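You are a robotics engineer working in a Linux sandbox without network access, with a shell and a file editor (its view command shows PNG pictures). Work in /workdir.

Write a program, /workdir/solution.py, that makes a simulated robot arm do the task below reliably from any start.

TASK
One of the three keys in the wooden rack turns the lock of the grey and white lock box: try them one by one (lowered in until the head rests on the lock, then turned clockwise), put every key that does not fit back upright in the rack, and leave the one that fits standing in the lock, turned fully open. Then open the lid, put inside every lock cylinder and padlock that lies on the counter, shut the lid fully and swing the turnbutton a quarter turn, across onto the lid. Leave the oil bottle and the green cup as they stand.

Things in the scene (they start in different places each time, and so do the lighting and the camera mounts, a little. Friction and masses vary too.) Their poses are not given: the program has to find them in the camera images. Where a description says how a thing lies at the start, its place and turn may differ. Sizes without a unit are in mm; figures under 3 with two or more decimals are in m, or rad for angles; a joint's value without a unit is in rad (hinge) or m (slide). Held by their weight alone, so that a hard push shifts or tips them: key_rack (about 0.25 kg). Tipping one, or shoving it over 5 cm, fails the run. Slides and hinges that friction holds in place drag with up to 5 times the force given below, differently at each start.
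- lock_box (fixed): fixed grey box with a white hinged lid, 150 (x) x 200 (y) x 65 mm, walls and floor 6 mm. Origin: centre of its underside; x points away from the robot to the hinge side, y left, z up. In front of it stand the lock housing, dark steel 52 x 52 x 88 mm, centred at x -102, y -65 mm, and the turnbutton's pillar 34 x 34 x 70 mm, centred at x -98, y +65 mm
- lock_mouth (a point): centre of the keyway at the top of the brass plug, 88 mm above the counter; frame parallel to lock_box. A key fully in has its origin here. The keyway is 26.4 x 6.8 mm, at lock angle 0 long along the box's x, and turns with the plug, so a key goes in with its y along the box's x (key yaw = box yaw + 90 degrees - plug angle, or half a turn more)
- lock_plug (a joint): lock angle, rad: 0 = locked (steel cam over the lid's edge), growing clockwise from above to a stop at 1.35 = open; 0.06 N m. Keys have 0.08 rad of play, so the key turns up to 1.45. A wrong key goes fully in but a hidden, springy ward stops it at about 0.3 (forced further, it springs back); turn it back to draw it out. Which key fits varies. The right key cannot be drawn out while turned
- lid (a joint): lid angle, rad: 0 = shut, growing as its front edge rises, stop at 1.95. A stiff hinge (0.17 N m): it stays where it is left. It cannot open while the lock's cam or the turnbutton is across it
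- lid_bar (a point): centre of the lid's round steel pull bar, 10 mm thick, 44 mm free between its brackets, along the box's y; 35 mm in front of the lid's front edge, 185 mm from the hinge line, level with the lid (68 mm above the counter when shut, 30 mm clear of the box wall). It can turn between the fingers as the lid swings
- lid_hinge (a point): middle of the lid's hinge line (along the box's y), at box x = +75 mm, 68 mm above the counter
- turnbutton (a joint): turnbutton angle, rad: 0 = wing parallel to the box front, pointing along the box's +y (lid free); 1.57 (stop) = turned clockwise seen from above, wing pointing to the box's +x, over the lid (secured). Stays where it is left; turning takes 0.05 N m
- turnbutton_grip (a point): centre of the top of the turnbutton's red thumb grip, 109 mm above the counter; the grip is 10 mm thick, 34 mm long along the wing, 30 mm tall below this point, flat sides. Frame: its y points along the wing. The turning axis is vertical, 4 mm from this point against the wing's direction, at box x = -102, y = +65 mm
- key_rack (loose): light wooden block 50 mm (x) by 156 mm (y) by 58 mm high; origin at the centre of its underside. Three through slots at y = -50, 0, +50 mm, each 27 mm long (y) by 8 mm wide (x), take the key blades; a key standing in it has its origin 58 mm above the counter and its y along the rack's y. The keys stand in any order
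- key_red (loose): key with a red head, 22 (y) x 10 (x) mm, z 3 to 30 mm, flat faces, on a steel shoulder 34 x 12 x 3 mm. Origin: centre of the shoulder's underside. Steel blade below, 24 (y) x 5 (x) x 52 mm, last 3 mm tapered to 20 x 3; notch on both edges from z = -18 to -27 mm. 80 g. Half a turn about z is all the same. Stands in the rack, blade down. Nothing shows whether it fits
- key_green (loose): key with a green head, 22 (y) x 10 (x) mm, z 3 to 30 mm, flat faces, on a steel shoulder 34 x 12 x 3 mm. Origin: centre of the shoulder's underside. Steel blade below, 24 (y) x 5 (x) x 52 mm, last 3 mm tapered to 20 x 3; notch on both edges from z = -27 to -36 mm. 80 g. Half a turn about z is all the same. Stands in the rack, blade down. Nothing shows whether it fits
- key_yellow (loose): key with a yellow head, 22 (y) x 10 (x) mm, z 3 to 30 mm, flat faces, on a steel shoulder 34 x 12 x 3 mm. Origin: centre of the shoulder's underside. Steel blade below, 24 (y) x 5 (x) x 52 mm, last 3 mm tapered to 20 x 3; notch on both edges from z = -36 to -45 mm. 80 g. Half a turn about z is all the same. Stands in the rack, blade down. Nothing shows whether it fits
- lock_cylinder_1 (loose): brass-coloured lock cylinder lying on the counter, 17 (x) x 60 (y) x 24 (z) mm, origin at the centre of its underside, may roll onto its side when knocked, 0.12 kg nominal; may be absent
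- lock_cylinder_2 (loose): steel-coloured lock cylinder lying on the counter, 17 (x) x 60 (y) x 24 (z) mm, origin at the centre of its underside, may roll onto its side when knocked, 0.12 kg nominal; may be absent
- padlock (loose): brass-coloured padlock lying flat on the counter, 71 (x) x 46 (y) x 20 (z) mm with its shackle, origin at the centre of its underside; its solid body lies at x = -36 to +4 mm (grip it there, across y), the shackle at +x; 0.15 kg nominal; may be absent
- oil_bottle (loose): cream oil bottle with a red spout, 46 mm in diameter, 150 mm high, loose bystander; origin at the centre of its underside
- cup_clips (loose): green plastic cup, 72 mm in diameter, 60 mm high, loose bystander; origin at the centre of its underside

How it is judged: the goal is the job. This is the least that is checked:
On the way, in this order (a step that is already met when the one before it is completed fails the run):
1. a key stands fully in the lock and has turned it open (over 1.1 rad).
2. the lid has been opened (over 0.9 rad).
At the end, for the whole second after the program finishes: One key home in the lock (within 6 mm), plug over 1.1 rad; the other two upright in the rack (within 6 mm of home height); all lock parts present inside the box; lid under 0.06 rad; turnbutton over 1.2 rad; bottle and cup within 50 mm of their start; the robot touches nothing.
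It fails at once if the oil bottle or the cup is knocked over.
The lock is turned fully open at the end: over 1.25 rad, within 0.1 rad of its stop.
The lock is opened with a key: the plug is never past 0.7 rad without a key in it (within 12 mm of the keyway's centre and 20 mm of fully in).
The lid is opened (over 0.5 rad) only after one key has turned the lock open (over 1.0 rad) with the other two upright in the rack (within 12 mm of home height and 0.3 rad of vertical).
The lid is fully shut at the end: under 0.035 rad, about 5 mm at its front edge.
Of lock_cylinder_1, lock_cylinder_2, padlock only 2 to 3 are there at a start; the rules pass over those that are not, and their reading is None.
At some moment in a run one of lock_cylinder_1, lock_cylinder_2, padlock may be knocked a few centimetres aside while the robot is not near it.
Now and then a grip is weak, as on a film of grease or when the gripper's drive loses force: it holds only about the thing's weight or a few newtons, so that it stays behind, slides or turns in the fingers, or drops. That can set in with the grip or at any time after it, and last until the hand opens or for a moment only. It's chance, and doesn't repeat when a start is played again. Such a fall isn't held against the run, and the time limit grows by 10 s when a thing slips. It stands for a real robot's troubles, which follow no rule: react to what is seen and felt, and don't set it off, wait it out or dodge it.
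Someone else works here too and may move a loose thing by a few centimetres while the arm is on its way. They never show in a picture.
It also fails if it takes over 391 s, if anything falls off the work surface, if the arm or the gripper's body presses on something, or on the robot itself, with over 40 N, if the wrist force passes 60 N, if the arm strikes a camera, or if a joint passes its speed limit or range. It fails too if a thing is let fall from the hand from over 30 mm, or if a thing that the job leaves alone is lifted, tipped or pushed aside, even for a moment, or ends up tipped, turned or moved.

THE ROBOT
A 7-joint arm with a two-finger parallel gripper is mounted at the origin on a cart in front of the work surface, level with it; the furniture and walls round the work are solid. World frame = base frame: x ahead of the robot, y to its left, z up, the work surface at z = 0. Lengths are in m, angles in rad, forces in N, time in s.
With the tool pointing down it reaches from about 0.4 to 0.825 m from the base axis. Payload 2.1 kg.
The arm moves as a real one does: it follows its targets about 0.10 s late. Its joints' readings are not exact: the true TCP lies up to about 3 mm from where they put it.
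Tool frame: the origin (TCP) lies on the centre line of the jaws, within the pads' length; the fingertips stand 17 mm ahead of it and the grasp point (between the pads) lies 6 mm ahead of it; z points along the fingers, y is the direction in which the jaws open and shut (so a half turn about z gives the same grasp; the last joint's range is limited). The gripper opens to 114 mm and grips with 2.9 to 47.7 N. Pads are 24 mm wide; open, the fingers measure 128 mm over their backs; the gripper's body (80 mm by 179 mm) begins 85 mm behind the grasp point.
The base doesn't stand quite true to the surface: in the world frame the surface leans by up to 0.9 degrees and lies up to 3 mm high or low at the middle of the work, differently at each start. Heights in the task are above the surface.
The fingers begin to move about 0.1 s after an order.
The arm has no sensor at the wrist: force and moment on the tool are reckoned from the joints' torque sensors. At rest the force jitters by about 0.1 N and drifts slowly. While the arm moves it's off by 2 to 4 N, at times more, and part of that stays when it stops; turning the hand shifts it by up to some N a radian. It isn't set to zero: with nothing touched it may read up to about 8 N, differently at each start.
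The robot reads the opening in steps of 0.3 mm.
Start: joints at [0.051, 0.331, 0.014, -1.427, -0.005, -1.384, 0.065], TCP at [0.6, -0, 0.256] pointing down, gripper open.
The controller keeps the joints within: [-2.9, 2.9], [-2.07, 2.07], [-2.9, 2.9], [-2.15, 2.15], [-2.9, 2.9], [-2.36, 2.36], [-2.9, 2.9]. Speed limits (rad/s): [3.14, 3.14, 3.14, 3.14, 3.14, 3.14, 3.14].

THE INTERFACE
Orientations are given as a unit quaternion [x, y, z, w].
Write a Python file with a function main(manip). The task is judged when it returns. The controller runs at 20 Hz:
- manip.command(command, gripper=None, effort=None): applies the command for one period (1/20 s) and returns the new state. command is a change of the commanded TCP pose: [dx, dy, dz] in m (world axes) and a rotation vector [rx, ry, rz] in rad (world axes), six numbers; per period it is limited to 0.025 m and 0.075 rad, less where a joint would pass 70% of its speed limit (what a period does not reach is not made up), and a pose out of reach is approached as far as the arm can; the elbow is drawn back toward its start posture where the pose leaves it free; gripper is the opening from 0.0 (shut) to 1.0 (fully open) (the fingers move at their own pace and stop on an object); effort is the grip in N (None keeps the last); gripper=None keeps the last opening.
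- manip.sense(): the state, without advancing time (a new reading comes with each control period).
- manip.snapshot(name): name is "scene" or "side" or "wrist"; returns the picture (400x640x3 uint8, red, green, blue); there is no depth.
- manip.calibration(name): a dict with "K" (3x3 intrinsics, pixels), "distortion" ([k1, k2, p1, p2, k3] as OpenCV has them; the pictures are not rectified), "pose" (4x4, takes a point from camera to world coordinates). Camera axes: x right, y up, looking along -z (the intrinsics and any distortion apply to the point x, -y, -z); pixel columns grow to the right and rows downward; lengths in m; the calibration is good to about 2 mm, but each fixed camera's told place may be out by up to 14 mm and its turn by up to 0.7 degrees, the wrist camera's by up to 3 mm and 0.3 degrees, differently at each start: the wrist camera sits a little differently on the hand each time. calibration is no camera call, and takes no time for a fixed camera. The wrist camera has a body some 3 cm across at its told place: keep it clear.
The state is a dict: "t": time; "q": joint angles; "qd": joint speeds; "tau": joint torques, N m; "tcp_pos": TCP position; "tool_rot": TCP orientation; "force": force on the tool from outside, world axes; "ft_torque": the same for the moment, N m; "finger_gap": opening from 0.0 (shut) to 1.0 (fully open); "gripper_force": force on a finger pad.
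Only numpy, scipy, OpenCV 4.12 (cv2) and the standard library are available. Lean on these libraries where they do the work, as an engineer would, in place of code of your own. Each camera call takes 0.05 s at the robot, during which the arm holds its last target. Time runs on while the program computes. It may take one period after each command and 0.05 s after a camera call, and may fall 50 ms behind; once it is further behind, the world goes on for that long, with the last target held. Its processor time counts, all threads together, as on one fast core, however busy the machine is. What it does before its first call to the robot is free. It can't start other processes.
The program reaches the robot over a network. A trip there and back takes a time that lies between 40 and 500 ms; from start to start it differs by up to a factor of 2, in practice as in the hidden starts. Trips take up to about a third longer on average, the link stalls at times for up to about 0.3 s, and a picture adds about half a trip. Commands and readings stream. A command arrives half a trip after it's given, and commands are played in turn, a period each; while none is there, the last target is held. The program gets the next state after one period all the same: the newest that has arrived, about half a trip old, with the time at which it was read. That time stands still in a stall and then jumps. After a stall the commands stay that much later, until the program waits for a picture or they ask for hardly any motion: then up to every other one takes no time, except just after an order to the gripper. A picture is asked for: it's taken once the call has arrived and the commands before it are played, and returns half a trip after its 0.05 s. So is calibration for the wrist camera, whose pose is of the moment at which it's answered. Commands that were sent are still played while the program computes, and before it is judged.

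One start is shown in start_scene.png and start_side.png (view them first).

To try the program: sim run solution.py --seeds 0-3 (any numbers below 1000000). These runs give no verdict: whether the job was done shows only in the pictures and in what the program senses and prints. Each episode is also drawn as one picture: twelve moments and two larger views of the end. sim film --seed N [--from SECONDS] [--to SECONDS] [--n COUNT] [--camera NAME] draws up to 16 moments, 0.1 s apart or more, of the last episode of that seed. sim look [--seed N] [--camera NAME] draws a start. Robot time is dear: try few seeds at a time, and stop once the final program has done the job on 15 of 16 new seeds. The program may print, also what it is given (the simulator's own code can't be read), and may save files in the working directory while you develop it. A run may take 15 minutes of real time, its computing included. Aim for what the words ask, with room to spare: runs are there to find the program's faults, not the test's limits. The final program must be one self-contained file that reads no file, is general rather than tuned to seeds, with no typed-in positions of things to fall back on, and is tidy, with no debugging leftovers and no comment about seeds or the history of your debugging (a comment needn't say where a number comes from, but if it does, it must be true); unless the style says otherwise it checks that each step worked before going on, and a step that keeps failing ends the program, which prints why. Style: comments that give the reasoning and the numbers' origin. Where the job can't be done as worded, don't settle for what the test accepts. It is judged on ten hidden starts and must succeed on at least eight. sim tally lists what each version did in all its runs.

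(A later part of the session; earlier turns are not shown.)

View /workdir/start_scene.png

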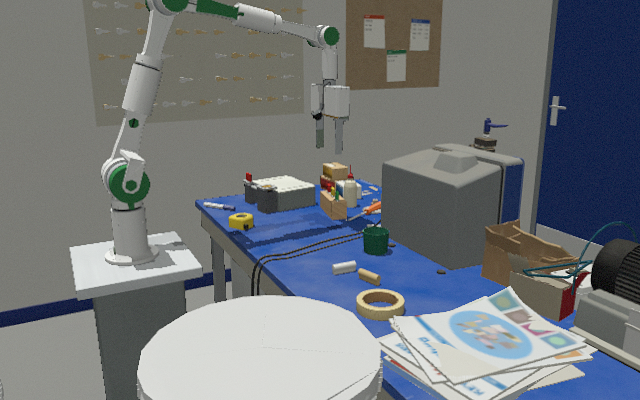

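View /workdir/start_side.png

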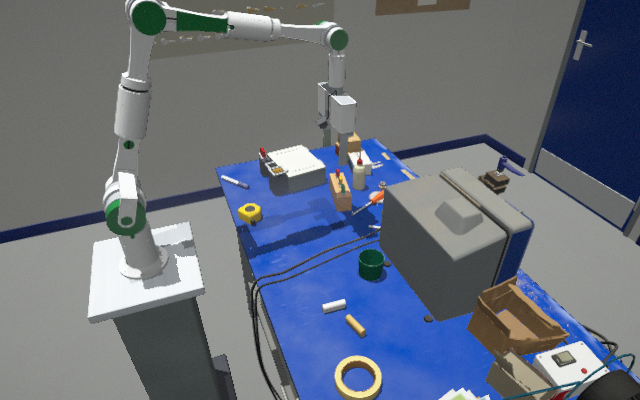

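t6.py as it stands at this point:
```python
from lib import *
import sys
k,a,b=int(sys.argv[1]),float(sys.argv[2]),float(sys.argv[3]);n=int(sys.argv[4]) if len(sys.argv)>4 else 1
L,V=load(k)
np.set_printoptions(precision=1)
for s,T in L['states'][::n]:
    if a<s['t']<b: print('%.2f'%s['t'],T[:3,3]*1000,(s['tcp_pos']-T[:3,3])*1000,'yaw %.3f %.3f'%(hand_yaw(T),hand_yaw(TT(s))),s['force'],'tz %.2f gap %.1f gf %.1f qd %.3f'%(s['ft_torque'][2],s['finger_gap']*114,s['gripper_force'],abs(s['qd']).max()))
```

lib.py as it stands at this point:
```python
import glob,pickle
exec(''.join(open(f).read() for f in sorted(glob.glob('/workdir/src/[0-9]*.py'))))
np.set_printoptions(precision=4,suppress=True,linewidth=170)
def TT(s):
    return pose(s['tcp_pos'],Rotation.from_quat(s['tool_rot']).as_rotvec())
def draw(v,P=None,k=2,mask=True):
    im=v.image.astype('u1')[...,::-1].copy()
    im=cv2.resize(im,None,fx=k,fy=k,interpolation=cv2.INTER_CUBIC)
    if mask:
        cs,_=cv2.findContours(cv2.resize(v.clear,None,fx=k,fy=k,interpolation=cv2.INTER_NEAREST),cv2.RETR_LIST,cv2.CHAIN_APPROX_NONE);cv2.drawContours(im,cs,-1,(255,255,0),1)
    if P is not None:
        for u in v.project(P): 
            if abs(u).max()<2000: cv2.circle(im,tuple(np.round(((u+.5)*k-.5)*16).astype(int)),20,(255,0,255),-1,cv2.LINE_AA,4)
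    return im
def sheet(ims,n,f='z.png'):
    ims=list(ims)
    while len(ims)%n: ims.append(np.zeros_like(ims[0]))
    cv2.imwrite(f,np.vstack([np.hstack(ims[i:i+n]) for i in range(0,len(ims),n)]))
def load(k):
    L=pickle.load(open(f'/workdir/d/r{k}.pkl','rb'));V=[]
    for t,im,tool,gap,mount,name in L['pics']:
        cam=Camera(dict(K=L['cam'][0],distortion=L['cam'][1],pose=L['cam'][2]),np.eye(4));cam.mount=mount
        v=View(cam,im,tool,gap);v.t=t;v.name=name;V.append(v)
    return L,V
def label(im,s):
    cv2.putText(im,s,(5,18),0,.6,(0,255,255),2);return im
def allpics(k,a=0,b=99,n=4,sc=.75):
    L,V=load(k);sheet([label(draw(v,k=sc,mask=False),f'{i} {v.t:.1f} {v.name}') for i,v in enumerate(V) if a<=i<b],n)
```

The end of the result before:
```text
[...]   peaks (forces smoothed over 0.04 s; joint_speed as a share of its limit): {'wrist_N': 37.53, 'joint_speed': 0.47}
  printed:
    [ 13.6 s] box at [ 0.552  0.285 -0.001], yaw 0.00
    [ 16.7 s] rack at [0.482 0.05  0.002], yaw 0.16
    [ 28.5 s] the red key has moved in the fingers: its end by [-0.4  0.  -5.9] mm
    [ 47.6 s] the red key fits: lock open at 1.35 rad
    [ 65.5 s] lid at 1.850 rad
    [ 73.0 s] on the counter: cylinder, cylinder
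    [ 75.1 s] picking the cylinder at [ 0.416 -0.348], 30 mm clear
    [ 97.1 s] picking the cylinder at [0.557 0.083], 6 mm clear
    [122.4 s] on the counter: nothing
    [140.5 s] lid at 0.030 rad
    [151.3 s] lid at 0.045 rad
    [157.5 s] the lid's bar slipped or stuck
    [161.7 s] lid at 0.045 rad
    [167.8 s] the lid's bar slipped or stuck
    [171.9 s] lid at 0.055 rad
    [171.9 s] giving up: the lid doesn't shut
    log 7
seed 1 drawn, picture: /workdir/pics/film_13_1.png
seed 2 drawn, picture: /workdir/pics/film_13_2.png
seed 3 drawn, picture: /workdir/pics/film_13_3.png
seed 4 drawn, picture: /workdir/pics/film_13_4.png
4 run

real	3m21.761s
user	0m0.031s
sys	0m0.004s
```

```bash
cd /workdir; python3 t6.py 5 45 59 5; python3 -c "
from lib import *
allpics(6,5,n=4)
import shutil;shutil.copy('z.png','z2.png')
L,V=load(5);L2,V2=load(7);L3,V3=load(8)
sheet([draw(v,k=1) for v in V[-3:]+V2[-3:]+V3[-3:]],3)"
```

View /workdir/z.png

View /workdir/z2.png

```text
45.22 [486.3 178.8 163.5] [ 1.5 -4.6  0.3] yaw 1.615 1.459 [ 1.6  4.6 -0.2] tz 0.02 gap 29.9 gf 0.0 qd 0.673
45.48 [485.7 180.8 163.5] [ 0.3 -3.2  0.4] yaw 1.707 1.614 [ 2.5  5.2 -1.7] tz -0.10 gap 29.9 gf 0.0 qd 0.455
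45.73 [485.4 181.7 163.5] [-1.2 -1.8  0.4] yaw 1.750 1.708 [ 1.3  3.2 -1. ] tz -0.08 gap 29.9 gf 0.0 qd 0.253
45.96 [485.3 181.9 163.5] [-0.4 -0.7  0.2] yaw 1.759 1.748 [-0.4  6.5 -0.1] tz 0.11 gap 29.9 gf 0.0 qd 0.104
46.21 [485.3 181.9 151.5] [-0.2 -0.1 11.9] yaw 1.759 1.759 [-1.2  5.6 -1.6] tz 0.15 gap 29.9 gf 0.0 qd 0.067
46.48 [485.3 181.9 106.4] [ 1.9  0.9 45.7] yaw 1.759 1.759 [0.1 7.4 1.4] tz 0.06 gap 29.9 gf 0.0 qd 0.414
46.73 [485.3 181.9  94.5] [ 1.6  1.3 13.2] yaw 1.759 1.760 [1.7 6.7 0.1] tz -0.07 gap 29.9 gf 0.0 qd 0.296
46.97 [485.3 181.9  94.5] [1.  0.3 0.6] yaw 1.759 1.759 [1.4 7.3 0.5] tz -0.05 gap 29.9 gf 0.0 qd 0.050
47.22 [485.3 181.9  94.5] [-0. -0.  0.] yaw 1.759 1.759 [ 1.3  7.3 -0.2] tz -0.05 gap 29.9 gf 0.0 qd 0.045
47.47 [485.3 181.9  94.5] [-1.  -0.4 -0.8] yaw 1.759 1.759 [0.5 6.6 0.1] tz 0.02 gap 29.9 gf 0.0 qd 0.041
47.72 [485.3 181.9  94.5] [-0.8 -0.3 -0.6] yaw 1.759 1.759 [1.7 6.4 0. ] tz -0.08 gap 29.9 gf 0.0 qd 0.037
47.98 [485.2 181.9  89.9] [-0.3 -0.1  4.1] yaw 1.759 1.759 [2.  7.3 0.3] tz -0.10 gap 29.9 gf 0.0 qd 0.034
48.22 [485.2 181.9  85.4] [1.2 0.6 5.5] yaw 1.759 1.759 [2.4 6.5 0.6] tz -0.13 gap 29.9 gf 0.0 qd 0.039
48.47 [485.1 181.9  80.8] [0.9 0.4 5.3] yaw 1.759 1.759 [1.8 7.1 0.9] tz -0.09 gap 29.9 gf 0.0 qd 0.040
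48.73 [485.1 181.8  76.3] [0.2 0.1 4.6] yaw 1.759 1.759 [0.5 7.8 0.4] tz 0.03 gap 29.9 gf 0.0 qd 0.039
48.97 [485.  181.8  71.7] [0.  0.  4.6] yaw 1.759 1.759 [1.3 6.  1.7] tz -0.07 gap 29.9 gf 0.0 qd 0.039
49.22 [485.  181.8  68.5] [-0.   0.   3.3] yaw 1.759 1.759 [1.4 7.5 1.7] tz -0.04 gap 29.9 gf 0.0 qd 0.039
49.47 [485.  181.8  68.5] [-0.2 -0.  -0. ] yaw 1.759 1.759 [ 1.3  5.5 -0.7] tz -0.06 gap 29.9 gf 0.0 qd 0.020
49.72 [485.  181.8  68.5] [-0.5 -0.2 -0.3] yaw 1.759 1.759 [1.4 5.1 0.4] tz -0.07 gap 29.9 gf 0.0 qd 0.019
49.97 [485.  181.8  68.5] [-0.9 -0.4 -0.6] yaw 1.759 1.759 [1.2 5.  0.7] tz -0.06 gap 17.5 gf 0.0 qd 0.017
50.22 [485.  181.8  68.5] [ 0.2 -0.2 -0.5] yaw 1.759 1.759 [ 2.1  5.8 -0.6] tz 0.06 gap 9.8 gf 22.0 qd 0.016
50.47 [485.  181.8  68.6] [ 0.1 -0.2 -0.5] yaw 1.759 1.759 [ 2.5  6.3 -1.6] tz 0.08 gap 9.8 gf 22.0 qd 0.013
50.71 [485.  181.8  69.9] [ 0.1 -0.2 -1.5] yaw 1.759 1.759 [ 2.8  5.8 -1.1] tz 0.06 gap 9.8 gf 22.0 qd 0.013
50.97 [485.1 181.9  74.3] [-0.  -0.2 -5. ] yaw 1.759 1.759 [ 4.3  7.1 -1.6] tz -0.02 gap 9.8 gf 22.0 qd 0.020
51.23 [485.7 182.   82.6] [-0.5 -0.3 -9.6] yaw 1.759 1.759 [ 4.9  8.3 -5.6] tz 0.02 gap 9.8 gf 22.0 qd 0.056
51.47 [487.3 182.3  95.5] [ -1.5  -0.6 -13.5] yaw 1.759 1.759 [ 5.5  9.2 -8.2] tz 0.01 gap 9.8 gf 22.0 qd 0.087
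51.71 [490.9 183.  112.8] [ -3.6  -1.  -18.6] yaw 1.759 1.759 [ 6.5  9.9 -7. ] tz -0.05 gap 9.8 gf 22.0 qd 0.126
51.98 [497.6 184.3 133.8] [ -6.5  -1.6 -21.5] yaw 1.759 1.759 [ 5.6  6.9 -8.4] tz 0.06 gap 9.8 gf 22.0 qd 0.177
52.23 [508.6 186.4 157.1] [-10.6  -2.5 -24.3] yaw 1.759 1.759 [ 5.7  6.4 -8.8] tz 0.10 gap 9.8 gf 22.0 qd 0.216
52.48 [524.4 189.4 181. ] [-15.2  -3.6 -25.1] yaw 1.759 1.758 [  7.4   8.4 -10.7] tz 0.08 gap 9.5 gf 22.1 qd 0.254
52.73 [545.  193.4 203.3] [-18.3  -4.4 -22.4] yaw 1.759 1.759 [ 10.9   9.8 -15.4] tz 0.06 gap 9.2 gf 22.5 qd 0.308
52.98 [569.5 198.  222.2] [-23.4  -5.5 -21.5] yaw 1.759 1.758 [ 11.7   8.8 -18.8] tz 0.05 gap 8.9 gf 23.0 qd 0.349
53.22 [596.5 203.2 236.5] [-29.6  -6.8 -20.1] yaw 1.759 1.758 [  8.7   8.5 -22.1] tz 0.08 gap 8.9 gf 23.1 qd 0.378
53.45 [623.7 208.4 245.6] [-34.6  -8.  -16.4] yaw 1.759 1.758 [  3.9   6.3 -18.7] tz 0.12 gap 8.9 gf 23.1 qd 0.398
53.73 [649.4 213.3 250. ] [-32.4  -7.8 -10.1] yaw 1.759 1.758 [ -0.1   5.2 -14.6] tz 0.11 gap 8.9 gf 23.0 qd 0.383
53.98 [671.9 217.6 250.8] [-32.   -7.8  -5.9] yaw 1.759 1.758 [ -0.5   5.8 -12.8] tz 0.01 gap 8.9 gf 22.7 qd 0.353
54.23 [690.1 221.  249.3] [-27.8  -7.2  -2.5] yaw 1.759 1.758 [ -4.1   6.2 -10.7] tz 0.16 gap 8.9 gf 22.9 qd 0.302
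54.48 [703.6 223.6 247. ] [-17.6  -5.3  -0.5] yaw 1.759 1.759 [ -3.9   4.3 -13.4] tz 0.12 gap 9.2 gf 22.8 qd 0.248
54.73 [712.5 225.3 244.9] [-12.2  -4.4  -0.2] yaw 1.759 1.758 [ -3.1   2.9 -12.2] tz -0.02 gap 9.2 gf 22.6 qd 0.165
54.96 [717.3 226.2 243.5] [-8.6 -3.7 -0.4] yaw 1.759 1.759 [ -4.8   4.7 -12.5] tz 0.10 gap 9.2 gf 22.5 qd 0.105
55.21 [719.  226.5 243. ] [-5.3 -3.2 -1. ] yaw 1.759 1.759 [ -6.3   5.2 -11.3] tz 0.20 gap 9.5 gf 22.3 qd 0.049
55.48 [719.2 226.6 242.9] [-3.6 -2.9 -1.4] yaw 1.759 1.759 [ -5.7   4.4 -11.4] tz 0.13 gap 9.5 gf 22.3 qd 0.010
55.71 [719.2 226.6 242.9] [-3.3 -2.8 -1.5] yaw 1.759 1.759 [ -5.    4.5 -11.2] tz 0.09 gap 9.5 gf 22.2 qd 0.007
55.94 [719.2 226.6 242.9] [-3.2 -2.8 -1.5] yaw 1.759 1.759 [ -5.4   4.7 -11.3] tz 0.11 gap 9.5 gf 22.2 qd 0.006
56.21 [719.2 226.6 242.9] [ 0.7 -0.1  1.9] yaw 1.759 1.759 [-1.   7.4  0.3] tz 0.09 gap 14.9 gf 0.1 qd 0.110
56.46 [719.2 226.6 242.9] [1.4 3.  2.9] yaw 1.759 1.762 [ 1.3  6.9 -0.9] tz -0.03 gap 27.9 gf 0.0 qd 0.021
56.73 [719.2 226.6 243.3] [0.9 1.1 0.5] yaw 1.759 1.760 [ 1.6  7.6 -1.4] tz -0.06 gap 28.1 gf 0.0 qd 0.015
56.96 [719.2 226.6 270.5] [  0.2   0.1 -27.5] yaw 1.759 1.759 [ 0.2  7.6 -0. ] tz 0.05 gap 28.1 gf 0.0 qd 0.014
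57.22 [719.2 226.6 290. ] [ -0.4  -0.2 -22.1] yaw 1.759 1.759 [-0.1  7.7 -1.5] tz 0.09 gap 28.1 gf 0.0 qd 0.358
57.48 [698.9 222.7 289.1] [20.2  3.8  1. ] yaw 1.759 1.759 [-0.2  7.7 -0.8] tz 0.07 gap 28.1 gf 0.0 qd 0.011
57.73 [670.6 217.4 287.8] [29.3  3.4  1.6] yaw 1.759 1.756 [3.8 8.7 0. ] tz -0.20 gap 28.1 gf 0.0 qd 0.670
57.97 [670.3 217.3 287.8] [0.7 0.  2.5] yaw 1.759 1.758 [-0.   7.3  0.7] tz 0.00 gap 28.1 gf 0.0 qd 0.130
58.22 [670.3 217.3 287.8] [-0.1 -0.6  0.2] yaw 1.759 1.758 [0.1 7.1 0.7] tz 0.05 gap 28.1 gf 0.0 qd 0.012
58.48 [670.3 217.3 287.8] [ 0.3  0.1 -0.2] yaw 1.759 1.759 [-0.2  7.4 -0.3] tz 0.08 gap 28.1 gf 0.0 qd 0.005
```

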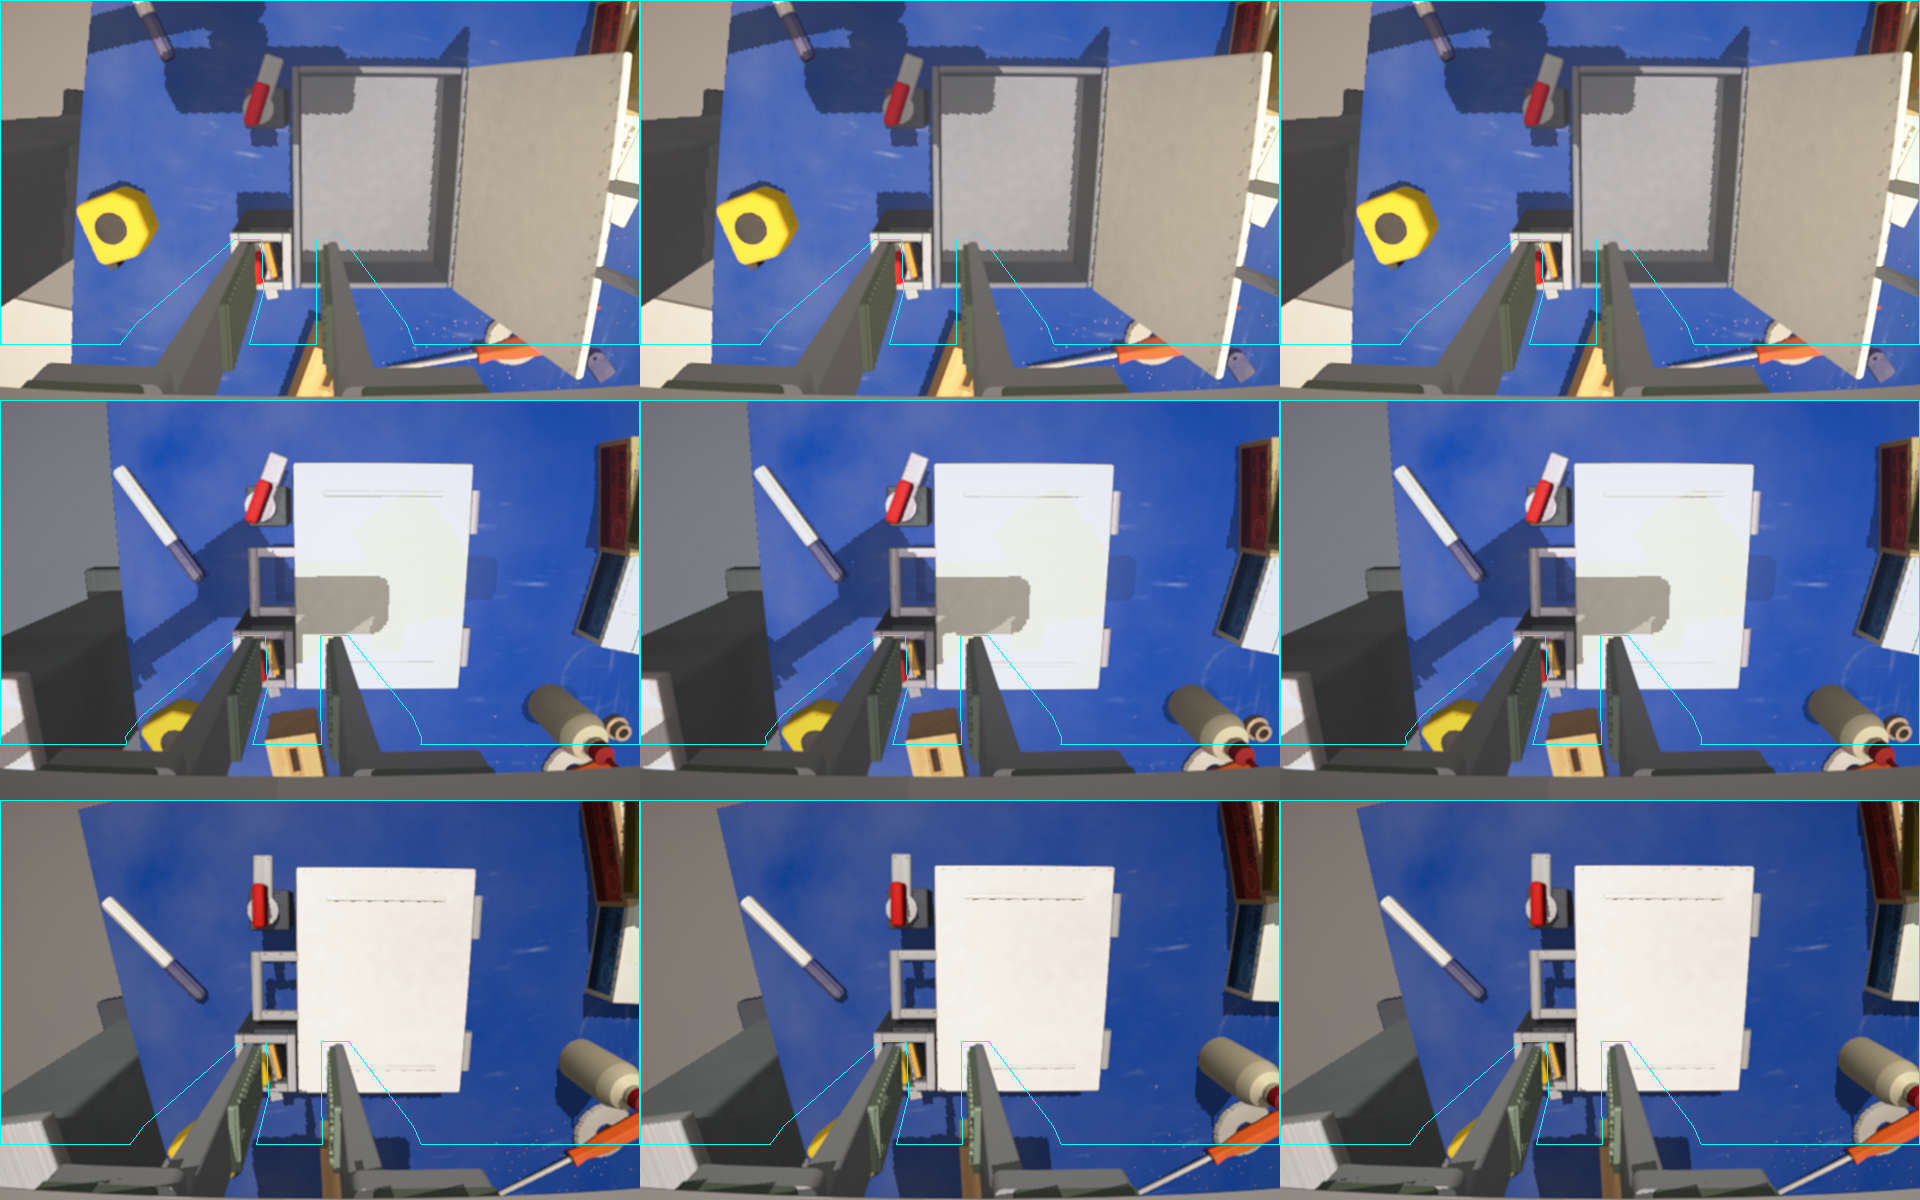

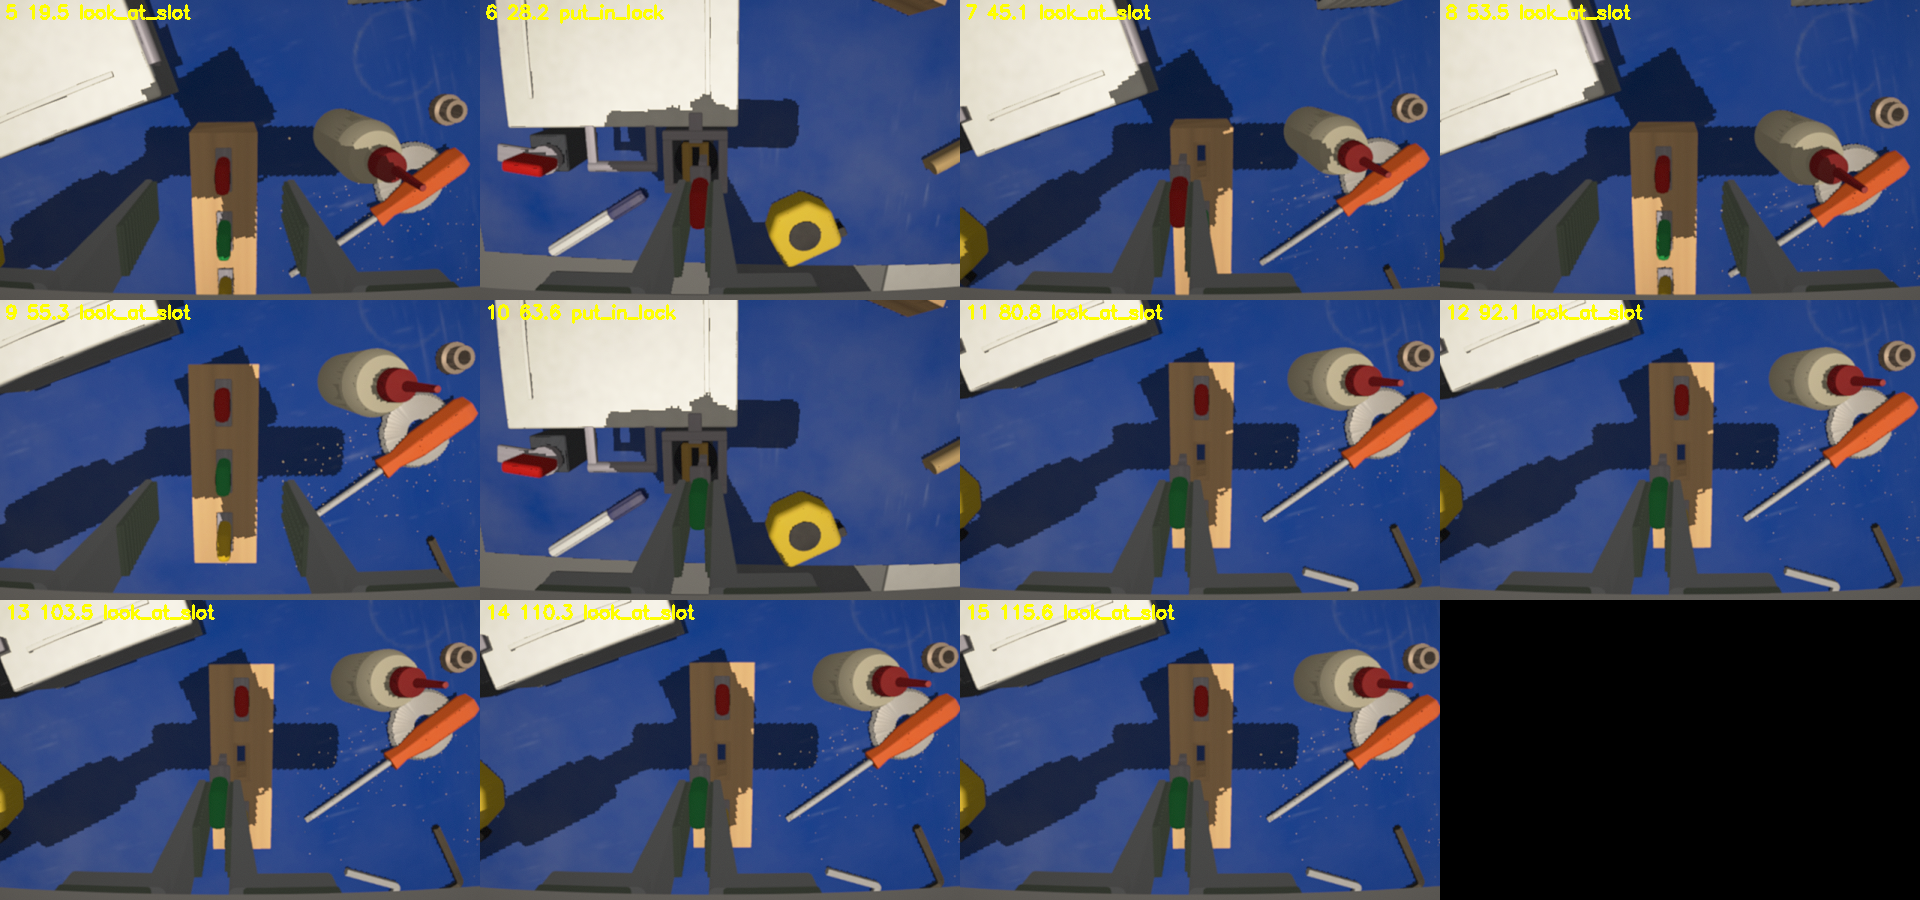

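```bash
cd /workdir; cat > t16.py <<'E'
from lib import *
import sys
ims=[]
for k in map(int,sys.argv[1:]):
    L,V=load(k)
    for v in V[1:4]: v.camera=V[0].camera
    b=find_box(V[0]);b,_=calibrate_on_box(V[:4],b);rack=find_rack(V[4],b);print(k,b[:3,3],b[:3,2],rack[:3,3],(np.linalg.inv(b)@rack)[2,3])
    for i,v in enumerate(V):
        if v.name=='look_at_slot':
            r=fit_rack(v,rack,(6,3,2))
            if r is not None: rack=r
            print('  rack',i,None if r is None else r[:3,3])
        if v.gap<.012:
            p=max(('red','green','yellow'),key=lambda p:painted(v.image[255:295,280:298],p).sum())
            h=key_in_hand(v,p)
            if h is None: print('  None',i);h=HELD_KEY
            d=np.linalg.inv(HELD_KEY)@h;print('  ',i,round(v.t,1),p,v.name,d[:3,3]*1e3,round(d[0,2],3),apply(d,-BLADE*UP)*1e3)
            im=draw(v,apply(v.tool@h,HELD_EDGES.points),k=3,mask=False)[170*3:330*3,250*3:330*3];ims.append(label(np.clip(im*1.4,0,255).astype('u1'),f'{k}/{i}'))
sheet(ims,8)
E
python3 t16.py 6 7 8 5; python3 t6.py 6 39 42.5 2;echo;  python3 t6.py 6 85 87.5 3; echo; python3 t6.py 7 22.8 25.5 2
```

View /workdir/z.png

```text
6 [ 0.5357  0.2863 -0.0021] [-0.0141 -0.0053  0.9999] [ 0.6228  0.0747 -0.0001] 0.001834162929223851
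  rack 5 [0.6233 0.0745 0.0004]
   6 28.2 red put_in_lock [-0.1393  0.     -3.2919] -0.001 [ -0.0847  -0.     -55.2919]
  rack 7 [0.6224 0.0749 0.0006]
   7 45.1 red look_at_slot [ 0.1186 -0.     -4.9142] -0.007 [  0.48    -0.     -56.9129]
  rack 8 [0.6223 0.0748 0.0009]
  rack 9 [0.6222 0.0744 0.0012]
   10 63.6 green put_in_lock [ 0.0797  0.     -2.0875] -0.002 [  0.1966   0.     -54.0874]
  rack 11 [0.6206 0.0746 0.0015]
   11 80.8 green look_at_slot [ 0.145  -0.     -3.8416] -0.009 [  0.605   -0.     -55.8396]
  rack 12 [0.6193 0.0754 0.0017]
   12 92.1 green look_at_slot [ 0.1454  0.     -3.847 ] -0.009 [  0.6075  -0.     -55.845 ]
  rack 13 [0.6177 0.0753 0.0018]
   13 103.5 green look_at_slot [ 0.1434 -0.     -3.8422] -0.009 [  0.5992  -0.     -55.8402]
  rack 14 [0.6169 0.0761 0.002 ]
   14 110.3 green look_at_slot [ 0.1441  0.     -3.8422] -0.009 [  0.6021   0.     -55.8401]
  rack 15 [0.6148 0.0761 0.0021]
   15 115.6 green look_at_slot [ 0.1514  0.     -3.8552] -0.009 [  0.6332  -0.     -55.853 ]
7 [ 0.5521  0.2847 -0.0008] [ 0.0124 -0.0001  0.9999] [0.4822 0.0501 0.0015] 0.0014389801494250672
  rack 5 [0.4833 0.0508 0.0017]
   6 28.5 red put_in_lock [-0.1473  0.     -5.9357] 0.005 [ -0.4198   0.     -57.9349]
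8 [0.5551 0.2705 0.0013] [-0.0014 -0.0106  0.9999] [0.4939 0.0346 0.0004] 0.0016760567376905913
  rack 5 [0.4937 0.0349 0.0008]
   6 28.7 red put_in_lock [-0.2678  0.     -1.4747] 0.013 [ -0.9214   0.     -53.4706]
  rack 7 [0.4926 0.035  0.001 ]
   7 46.6 red look_at_slot [-0.1098  0.     -0.4314] 0.0 [ -0.1274   0.     -52.4314]
  rack 8 [0.4926 0.0351 0.0012]
  rack 9 [0.4927 0.0348 0.0017]
   10 65.3 yellow put_in_lock [-0.2701 -0.     -1.9879] 0.008 [ -0.6833   0.     -53.9863]
5 [ 0.5921  0.2022 -0.0011] [0.0138 0.0033 0.9999] [ 0.5833 -0.0538  0.0005] 0.0005772690540405065
  rack 5 [ 0.5827 -0.0529  0.001 ]
   6 26.3 red put_in_lock [-0.2585 -0.     -0.3509] 0.006 [ -0.5583  -0.     -52.35  ]
39.01 [433.3 216.6 119.6] [-0.2 -0.1 -5.6] yaw 0.040 0.039 [ 0.9 -0.5 -0.3] tz -0.01 gap 9.8 gf 46.9 qd 0.034
39.10 [433.2 216.6 121.4] [-0.2 -0.1 -6.5] yaw 0.040 0.039 [ 1.3 -0.4  0.1] tz -0.00 gap 9.8 gf 46.9 qd 0.038
39.19 [433.2 216.6 123.1] [-0.2 -0.  -6.6] yaw 0.040 0.039 [ 1.6 -0.4 -0.2] tz -0.01 gap 9.8 gf 46.9 qd 0.044
39.31 [433.2 216.6 124.9] [-0.2 -0.  -5.7] yaw 0.040 0.040 [ 1.7  0.2 -0.4] tz 0.02 gap 9.8 gf 46.9 qd 0.043
39.40 [433.2 216.6 126.7] [-0.2  0.  -5.5] yaw 0.040 0.040 [ 1.6  1.5 -1.6] tz 0.07 gap 9.8 gf 46.9 qd 0.042
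39.49 [433.1 216.6 128.4] [-0.1  0.1 -5.4] yaw 0.040 0.040 [ 1.6  1.5 -2.3] tz 0.08 gap 9.8 gf 46.9 qd 0.030
39.60 [433.1 216.5 130.2] [ 0.6  0.4 -5. ] yaw 0.040 0.040 [ 0.1 -0.4  0.4] tz -0.01 gap 9.8 gf 46.9 qd 0.024
39.70 [433.1 216.5 132. ] [-0.2  0.  -5.8] yaw 0.040 0.039 [ 1.2 -0.4 -0.9] tz -0.02 gap 9.8 gf 46.9 qd 0.135
39.77 [433.1 216.5 133.7] [-0.8 -0.5 -5.6] yaw 0.040 0.040 [ 0.5 -0.9  0.3] tz -0.04 gap 9.8 gf 46.9 qd 0.060
39.90 [433.  216.5 135.5] [-0.3 -0.1 -4.7] yaw 0.040 0.040 [-0.7 -0.4 -0.5] tz -0.02 gap 9.8 gf 46.9 qd 0.035
40.01 [433.  216.5 137.2] [-0.3 -0.1 -4.6] yaw 0.040 0.040 [-0.3 -0.9 -0.9] tz -0.04 gap 9.8 gf 46.9 qd 0.038
40.11 [433.  216.5 139. ] [-0.3 -0.1 -4.7] yaw 0.040 0.040 [ 1.2  0.  -1.8] tz 0.01 gap 9.8 gf 46.9 qd 0.040
40.21 [433.  216.5 140.8] [-0.3 -0.1 -4.7] yaw 0.040 0.040 [ 0.2 -0.3 -2.6] tz -0.01 gap 9.8 gf 46.9 qd 0.040
40.27 [432.9 216.5 142.5] [-0.3 -0.2 -5.3] yaw 0.040 0.040 [ 0.4 -0.5 -1.4] tz -0.03 gap 9.8 gf 46.9 qd 0.040
40.40 [432.9 216.5 144.3] [-0.3 -0.2 -4.9] yaw 0.040 0.040 [ 0.4 -0.8 -2.9] tz -0.03 gap 9.8 gf 46.9 qd 0.041
40.49 [432.9 216.5 146.1] [-0.3 -0.2 -5.1] yaw 0.040 0.040 [ 1.3 -1.7 -2.1] tz -0.06 gap 9.8 gf 46.9 qd 0.040
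40.59 [432.9 216.5 147.8] [-0.2 -0.1 -5.1] yaw 0.040 0.039 [ 0.9 -0.5 -2. ] tz -0.01 gap 9.8 gf 46.9 qd 0.038
40.71 [432.8 216.4 149.6] [-0.2 -0.1 -4.8] yaw 0.040 0.039 [-1.3  0.1 -2.1] tz -0.00 gap 9.8 gf 46.9 qd 0.039
40.80 [432.8 216.4 151.4] [-0.2 -0.1 -5. ] yaw 0.040 0.040 [-1.2  0.5 -1.6] tz 0.01 gap 9.8 gf 46.9 qd 0.039
40.90 [432.8 216.4 153.1] [-0.2 -0.  -5. ] yaw 0.040 0.040 [-1.4  0.4 -2.2] tz 0.01 gap 9.8 gf 46.9 qd 0.040
41.01 [432.8 216.4 154.9] [-0.2 -0.  -4.9] yaw 0.040 0.040 [ 0.  -0.3 -1.9] tz -0.01 gap 9.8 gf 46.9 qd 0.040
41.09 [432.7 216.4 156.7] [-0.2 -0.  -5.1] yaw 0.040 0.040 [-0.1  0.7 -1.6] tz 0.02 gap 9.8 gf 46.9 qd 0.040
41.20 [432.7 216.4 158.4] [-0.1 -0.  -5. ] yaw 0.040 0.040 [ 0.8 -0.5 -2.8] tz -0.00 gap 9.8 gf 46.9 qd 0.022
41.30 [432.7 216.4 158.4] [ 1.1  0.5 -3. ] yaw 0.040 0.039 [ 0.7  0.5 -3.4] tz 0.01 gap 9.8 gf 46.9 qd 0.048
41.41 [432.7 216.4 158.4] [ 0.9  0.3 -1.1] yaw 0.040 0.039 [ 2.6  0.3 -2.9] tz 0.03 gap 9.8 gf 46.9 qd 0.041
41.50 [432.7 216.4 158.4] [0.9 0.4 0. ] yaw 0.040 0.039 [ 1.2  0.1 -2.8] tz 0.01 gap 9.8 gf 46.9 qd 0.008
41.61 [432.7 216.4 158.4] [0.9 0.5 0.1] yaw 0.040 0.040 [ 1.4  0.6 -2.8] tz 0.02 gap 9.8 gf 46.9 qd 0.005
41.70 [432.7 216.4 158.8] [ 0.7  0.4 -0.2] yaw 0.040 0.040 [ 0.4 -0.1 -2.3] tz 0.01 gap 9.8 gf 46.9 qd 0.017
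41.80 [432.6 216.4 164.7] [ 0.6  0.3 -6.2] yaw 0.040 0.040 [ 0.9  0.  -2. ] tz 0.01 gap 9.8 gf 46.9 qd 0.009
41.90 [432.5 216.3 176.5] [  0.6   0.2 -18. ] yaw 0.040 0.039 [ 0.6 -0.  -0.9] tz 0.01 gap 9.8 gf 46.9 qd 0.009
41.99 [432.3 216.3 186.1] [  0.2  -0.  -26.7] yaw 0.040 0.039 [ 0.2 -0.4 -1.1] tz -0.02 gap 9.8 gf 46.9 qd 0.092
42.10 [432.3 216.2 188.4] [ -0.   -0.1 -21.4] yaw 0.040 0.039 [ 1.5 -0.9 -3.4] tz -0.03 gap 9.8 gf 46.9 qd 0.234
42.17 [432.6 216.1 188.4] [ -0.1   0.1 -13.5] yaw 0.042 0.039 [-0.2  0.  -1. ] tz -0.00 gap 9.8 gf 46.9 qd 0.253
42.28 [434.5 215.2 188.1] [-1.4  1.1 -1.9] yaw 0.054 0.039 [ 0.5  0.7 -1.8] tz 0.03 gap 9.8 gf 46.9 qd 0.124
42.38 [439.  213.  187.4] [-6.2  3.1  1.3] yaw 0.084 0.039 [ 2.3  2.1 -2.1] tz 0.10 gap 9.8 gf 46.9 qd 0.029

85.01 [619.3  74.2  91.5] [-0.2 -0.   6.1] yaw 1.283 1.283 [-0.7  0.2  2.1] tz 0.03 gap 9.8 gf 46.9 qd 0.033
85.18 [619.4  74.2  90.4] [-0.1 -0.   4. ] yaw 1.283 1.283 [-3.4  0.2  0.1] tz 0.13 gap 9.8 gf 46.9 qd 0.034
85.34 [619.4  74.2  89.4] [-0.2 -0.   2.4] yaw 1.283 1.283 [-2.4 -0.   1. ] tz 0.08 gap 9.8 gf 46.9 qd 0.022
85.50 [619.4  74.2  88.3] [-0.1 -0.   2.1] yaw 1.283 1.283 [-1.9  0.2  1.4] tz 0.07 gap 9.8 gf 46.9 qd 0.014
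85.62 [619.4  74.2  87.3] [-0.1 -0.   2.3] yaw 1.283 1.283 [-2.  0.  1.] tz 0.07 gap 9.8 gf 46.9 qd 0.014
85.78 [619.4  74.3  86.2] [-0.1 -0.   2.3] yaw 1.283 1.283 [-1.6 -0.3  0.7] tz 0.05 gap 9.8 gf 46.9 qd 0.015
85.94 [619.4  74.3  85.2] [-0.1 -0.   2.2] yaw 1.283 1.283 [-1.3  0.8  1.7] tz 0.06 gap 9.8 gf 46.9 qd 0.013
86.10 [619.5  74.3  84.1] [-0.1 -0.   2.1] yaw 1.283 1.283 [-1.5  0.6  1.3] tz 0.07 gap 9.8 gf 46.9 qd 0.014
86.25 [619.5  74.3  83. ] [-0.1 -0.   2.1] yaw 1.283 1.283 [-1.5  1.4  0.3] tz 0.08 gap 9.8 gf 46.9 qd 0.013
86.39 [619.5  74.3  82.3] [-0.1 -0.   1.8] yaw 1.283 1.283 [-1.3  1.7  1. ] tz 0.08 gap 9.8 gf 46.9 qd 0.014
86.55 [619.5  74.3  82.3] [-0.1 -0.   0.9] yaw 1.283 1.283 [-1.8  1.6  2. ] tz 0.10 gap 9.8 gf 46.9 qd 0.011
86.68 [619.5  74.3  82.3] [-0.1 -0.   0.9] yaw 1.283 1.283 [-2.1  1.5  3.6] tz 0.09 gap 9.8 gf 46.9 qd 0.002
86.83 [619.5  74.3  83.2] [-0.1 -0.  -0. ] yaw 1.283 1.283 [-2.1  1.3  4.2] tz 0.09 gap 9.8 gf 46.9 qd 0.001
86.99 [619.4  74.3  85.9] [-0.1  0.  -2.7] yaw 1.283 1.283 [-2.   1.4  5.1] tz 0.10 gap 9.8 gf 46.9 qd 0.001
87.12 [619.4  74.2  88.5] [-0.   0.  -5.3] yaw 1.283 1.283 [-2.   1.4  5.3] tz 0.09 gap 9.8 gf 46.9 qd 0.002
87.30 [619.4  74.2  91.2] [-0.5  0.  -7.9] yaw 1.283 1.283 [-1.4  0.1  2.2] tz 0.08 gap 9.8 gf 46.9 qd 0.079
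87.42 [619.3  74.2  93.8] [-2.3 -0.6 -9.4] yaw 1.283 1.283 [-0.5 -0.3 -2. ] tz 0.01 gap 9.8 gf 46.9 qd 0.065

22.82 [476.3 100.1  83.8] [-0.2 -0.   0. ] yaw 1.733 1.733 [ 4.1 -0.1  0.6] tz 0.16 gap 33.9 gf 0.0 qd 0.004
22.93 [476.3 100.1  83.8] [-0.3 -0.  -0. ] yaw 1.733 1.733 [ 4.1 -0.3  0.4] tz 0.16 gap 33.6 gf 0.0 qd 0.004
23.02 [476.3 100.1  83.8] [-0.3 -0.1 -0. ] yaw 1.733 1.733 [ 4.4 -0.2  0.7] tz 0.17 gap 24.7 gf 0.0 qd 0.004
23.13 [476.3 100.1  83.8] [-0.3 -0.1 -0.1] yaw 1.733 1.733 [ 4.  -0.2  0.9] tz 0.16 gap 10.3 gf 0.0 qd 0.005
23.23 [476.3 100.1  83.8] [-0.3 -0.1 -0. ] yaw 1.733 1.733 [ 4.3 -0.7  1.7] tz 0.15 gap 9.8 gf 47.0 qd 0.004
23.33 [476.3 100.1  83.8] [-0.3 -0.1 -0. ] yaw 1.733 1.733 [ 4.  -1.   1.3] tz 0.12 gap 9.8 gf 47.0 qd 0.004
23.39 [476.3 100.1  83.9] [-0.3 -0.1 -0.1] yaw 1.733 1.733 [ 3.9 -1.1  1.6] tz 0.12 gap 9.8 gf 47.0 qd 0.003
23.52 [476.3 100.1  84.8] [-0.4 -0.1 -1. ] yaw 1.733 1.733 [ 3.9 -0.9  2.3] tz 0.12 gap 9.8 gf 47.0 qd 0.003
23.62 [476.3 100.1  87.6] [-0.4 -0.1 -3.8] yaw 1.733 1.733 [ 3.9 -0.9  2.5] tz 0.12 gap 9.8 gf 47.0 qd 0.003
23.73 [476.4 100.1  92.9] [-0.5 -0.1 -9.1] yaw 1.733 1.733 [ 3.9 -1.   2.2] tz 0.11 gap 9.8 gf 47.0 qd 0.003
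23.82 [476.5 100.1 100.6] [ -1.5  -0.3 -16.8] yaw 1.733 1.733 [ 4.4 -1.2  1. ] tz 0.13 gap 9.8 gf 47.0 qd 0.018
23.93 [476.6 100.1 110.4] [ -2.4  -0.5 -24.5] yaw 1.733 1.733 [ 3.3 -0.6 -2. ] tz 0.10 gap 9.8 gf 47.0 qd 0.107
24.02 [476.7 100.1 121.5] [ -2.4  -0.3 -29.4] yaw 1.733 1.733 [ 3.8 -0.8 -2.5] tz 0.11 gap 9.8 gf 47.0 qd 0.170
24.12 [476.9 100.1 133.1] [ -1.7  -0.2 -32. ] yaw 1.733 1.733 [ 4.4 -2.4 -2.7] tz 0.08 gap 9.8 gf 47.0 qd 0.210
24.19 [477.  100.1 144.3] [ -1.4  -0.1 -36. ] yaw 1.733 1.733 [ 4.2 -0.6 -2.1] tz 0.14 gap 9.8 gf 47.0 qd 0.233
24.31 [477.1 100.1 154.1] [ -0.9  -0.  -32.3] yaw 1.733 1.733 [ 3.7  0.5 -3.4] tz 0.16 gap 9.8 gf 47.0 qd 0.260
24.42 [477.2 100.1 161.8] [ -0.6   0.  -27.3] yaw 1.733 1.733 [ 4.9 -1.5 -2.5] tz 0.15 gap 9.8 gf 47.0 qd 0.257
24.52 [477.3 100.1 167.1] [ -0.4   0.  -21.5] yaw 1.733 1.733 [ 3.7 -0.6 -2.9] tz 0.12 gap 9.8 gf 47.0 qd 0.233
24.61 [477.3 100.1 169.9] [ -0.3   0.  -15.5] yaw 1.733 1.733 [ 4.8  0.3 -3.1] tz 0.19 gap 9.8 gf 47.0 qd 0.197
24.72 [477.3 100.1 170.8] [-0.2 -0.  -8.2] yaw 1.733 1.733 [ 3.5 -0.6 -1.5] tz 0.11 gap 9.8 gf 47.0 qd 0.140
24.82 [477.3 100.1 171.3] [-0.1 -0.1 -3.8] yaw 1.733 1.733 [ 4.2 -1.1 -3.6] tz 0.13 gap 9.8 gf 47.0 qd 0.085
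24.92 [477.3 100.1 177.7] [-0.1 -0.1 -7.7] yaw 1.733 1.733 [ 3.4 -0.8 -4.3] tz 0.11 gap 10.1 gf 5.9 qd 0.036
25.03 [477.3 100.1 186.8] [ -0.3  -0.1 -16. ] yaw 1.733 1.733 [ 2.9 -0.7 -3.2] tz 0.09 gap 9.8 gf 47.0 qd 0.013
25.13 [477.3 100.1 189.5] [ -0.7  -0.2 -16.8] yaw 1.733 1.733 [ 5.1  0.6 -4.5] tz 0.22 gap 9.8 gf 47.0 qd 0.121
25.23 [477.3 100.2 189.5] [-0.4 -0.3 -9.9] yaw 1.732 1.733 [ 3.  -1.2 -3.6] tz 0.07 gap 9.8 gf 47.0 qd 0.186
25.32 [477.2 100.6 189.5] [ 0.4 -0.7 -1.8] yaw 1.725 1.732 [ 2.9 -2.9 -2.7] tz 0.01 gap 9.8 gf 47.0 qd 0.097
25.42 [477.  101.7 189.5] [ 0.6 -1.8  0.3] yaw 1.708 1.732 [ 3.4 -1.7 -2.4] tz 0.07 gap 9.8 gf 47.0 qd 0.022
```

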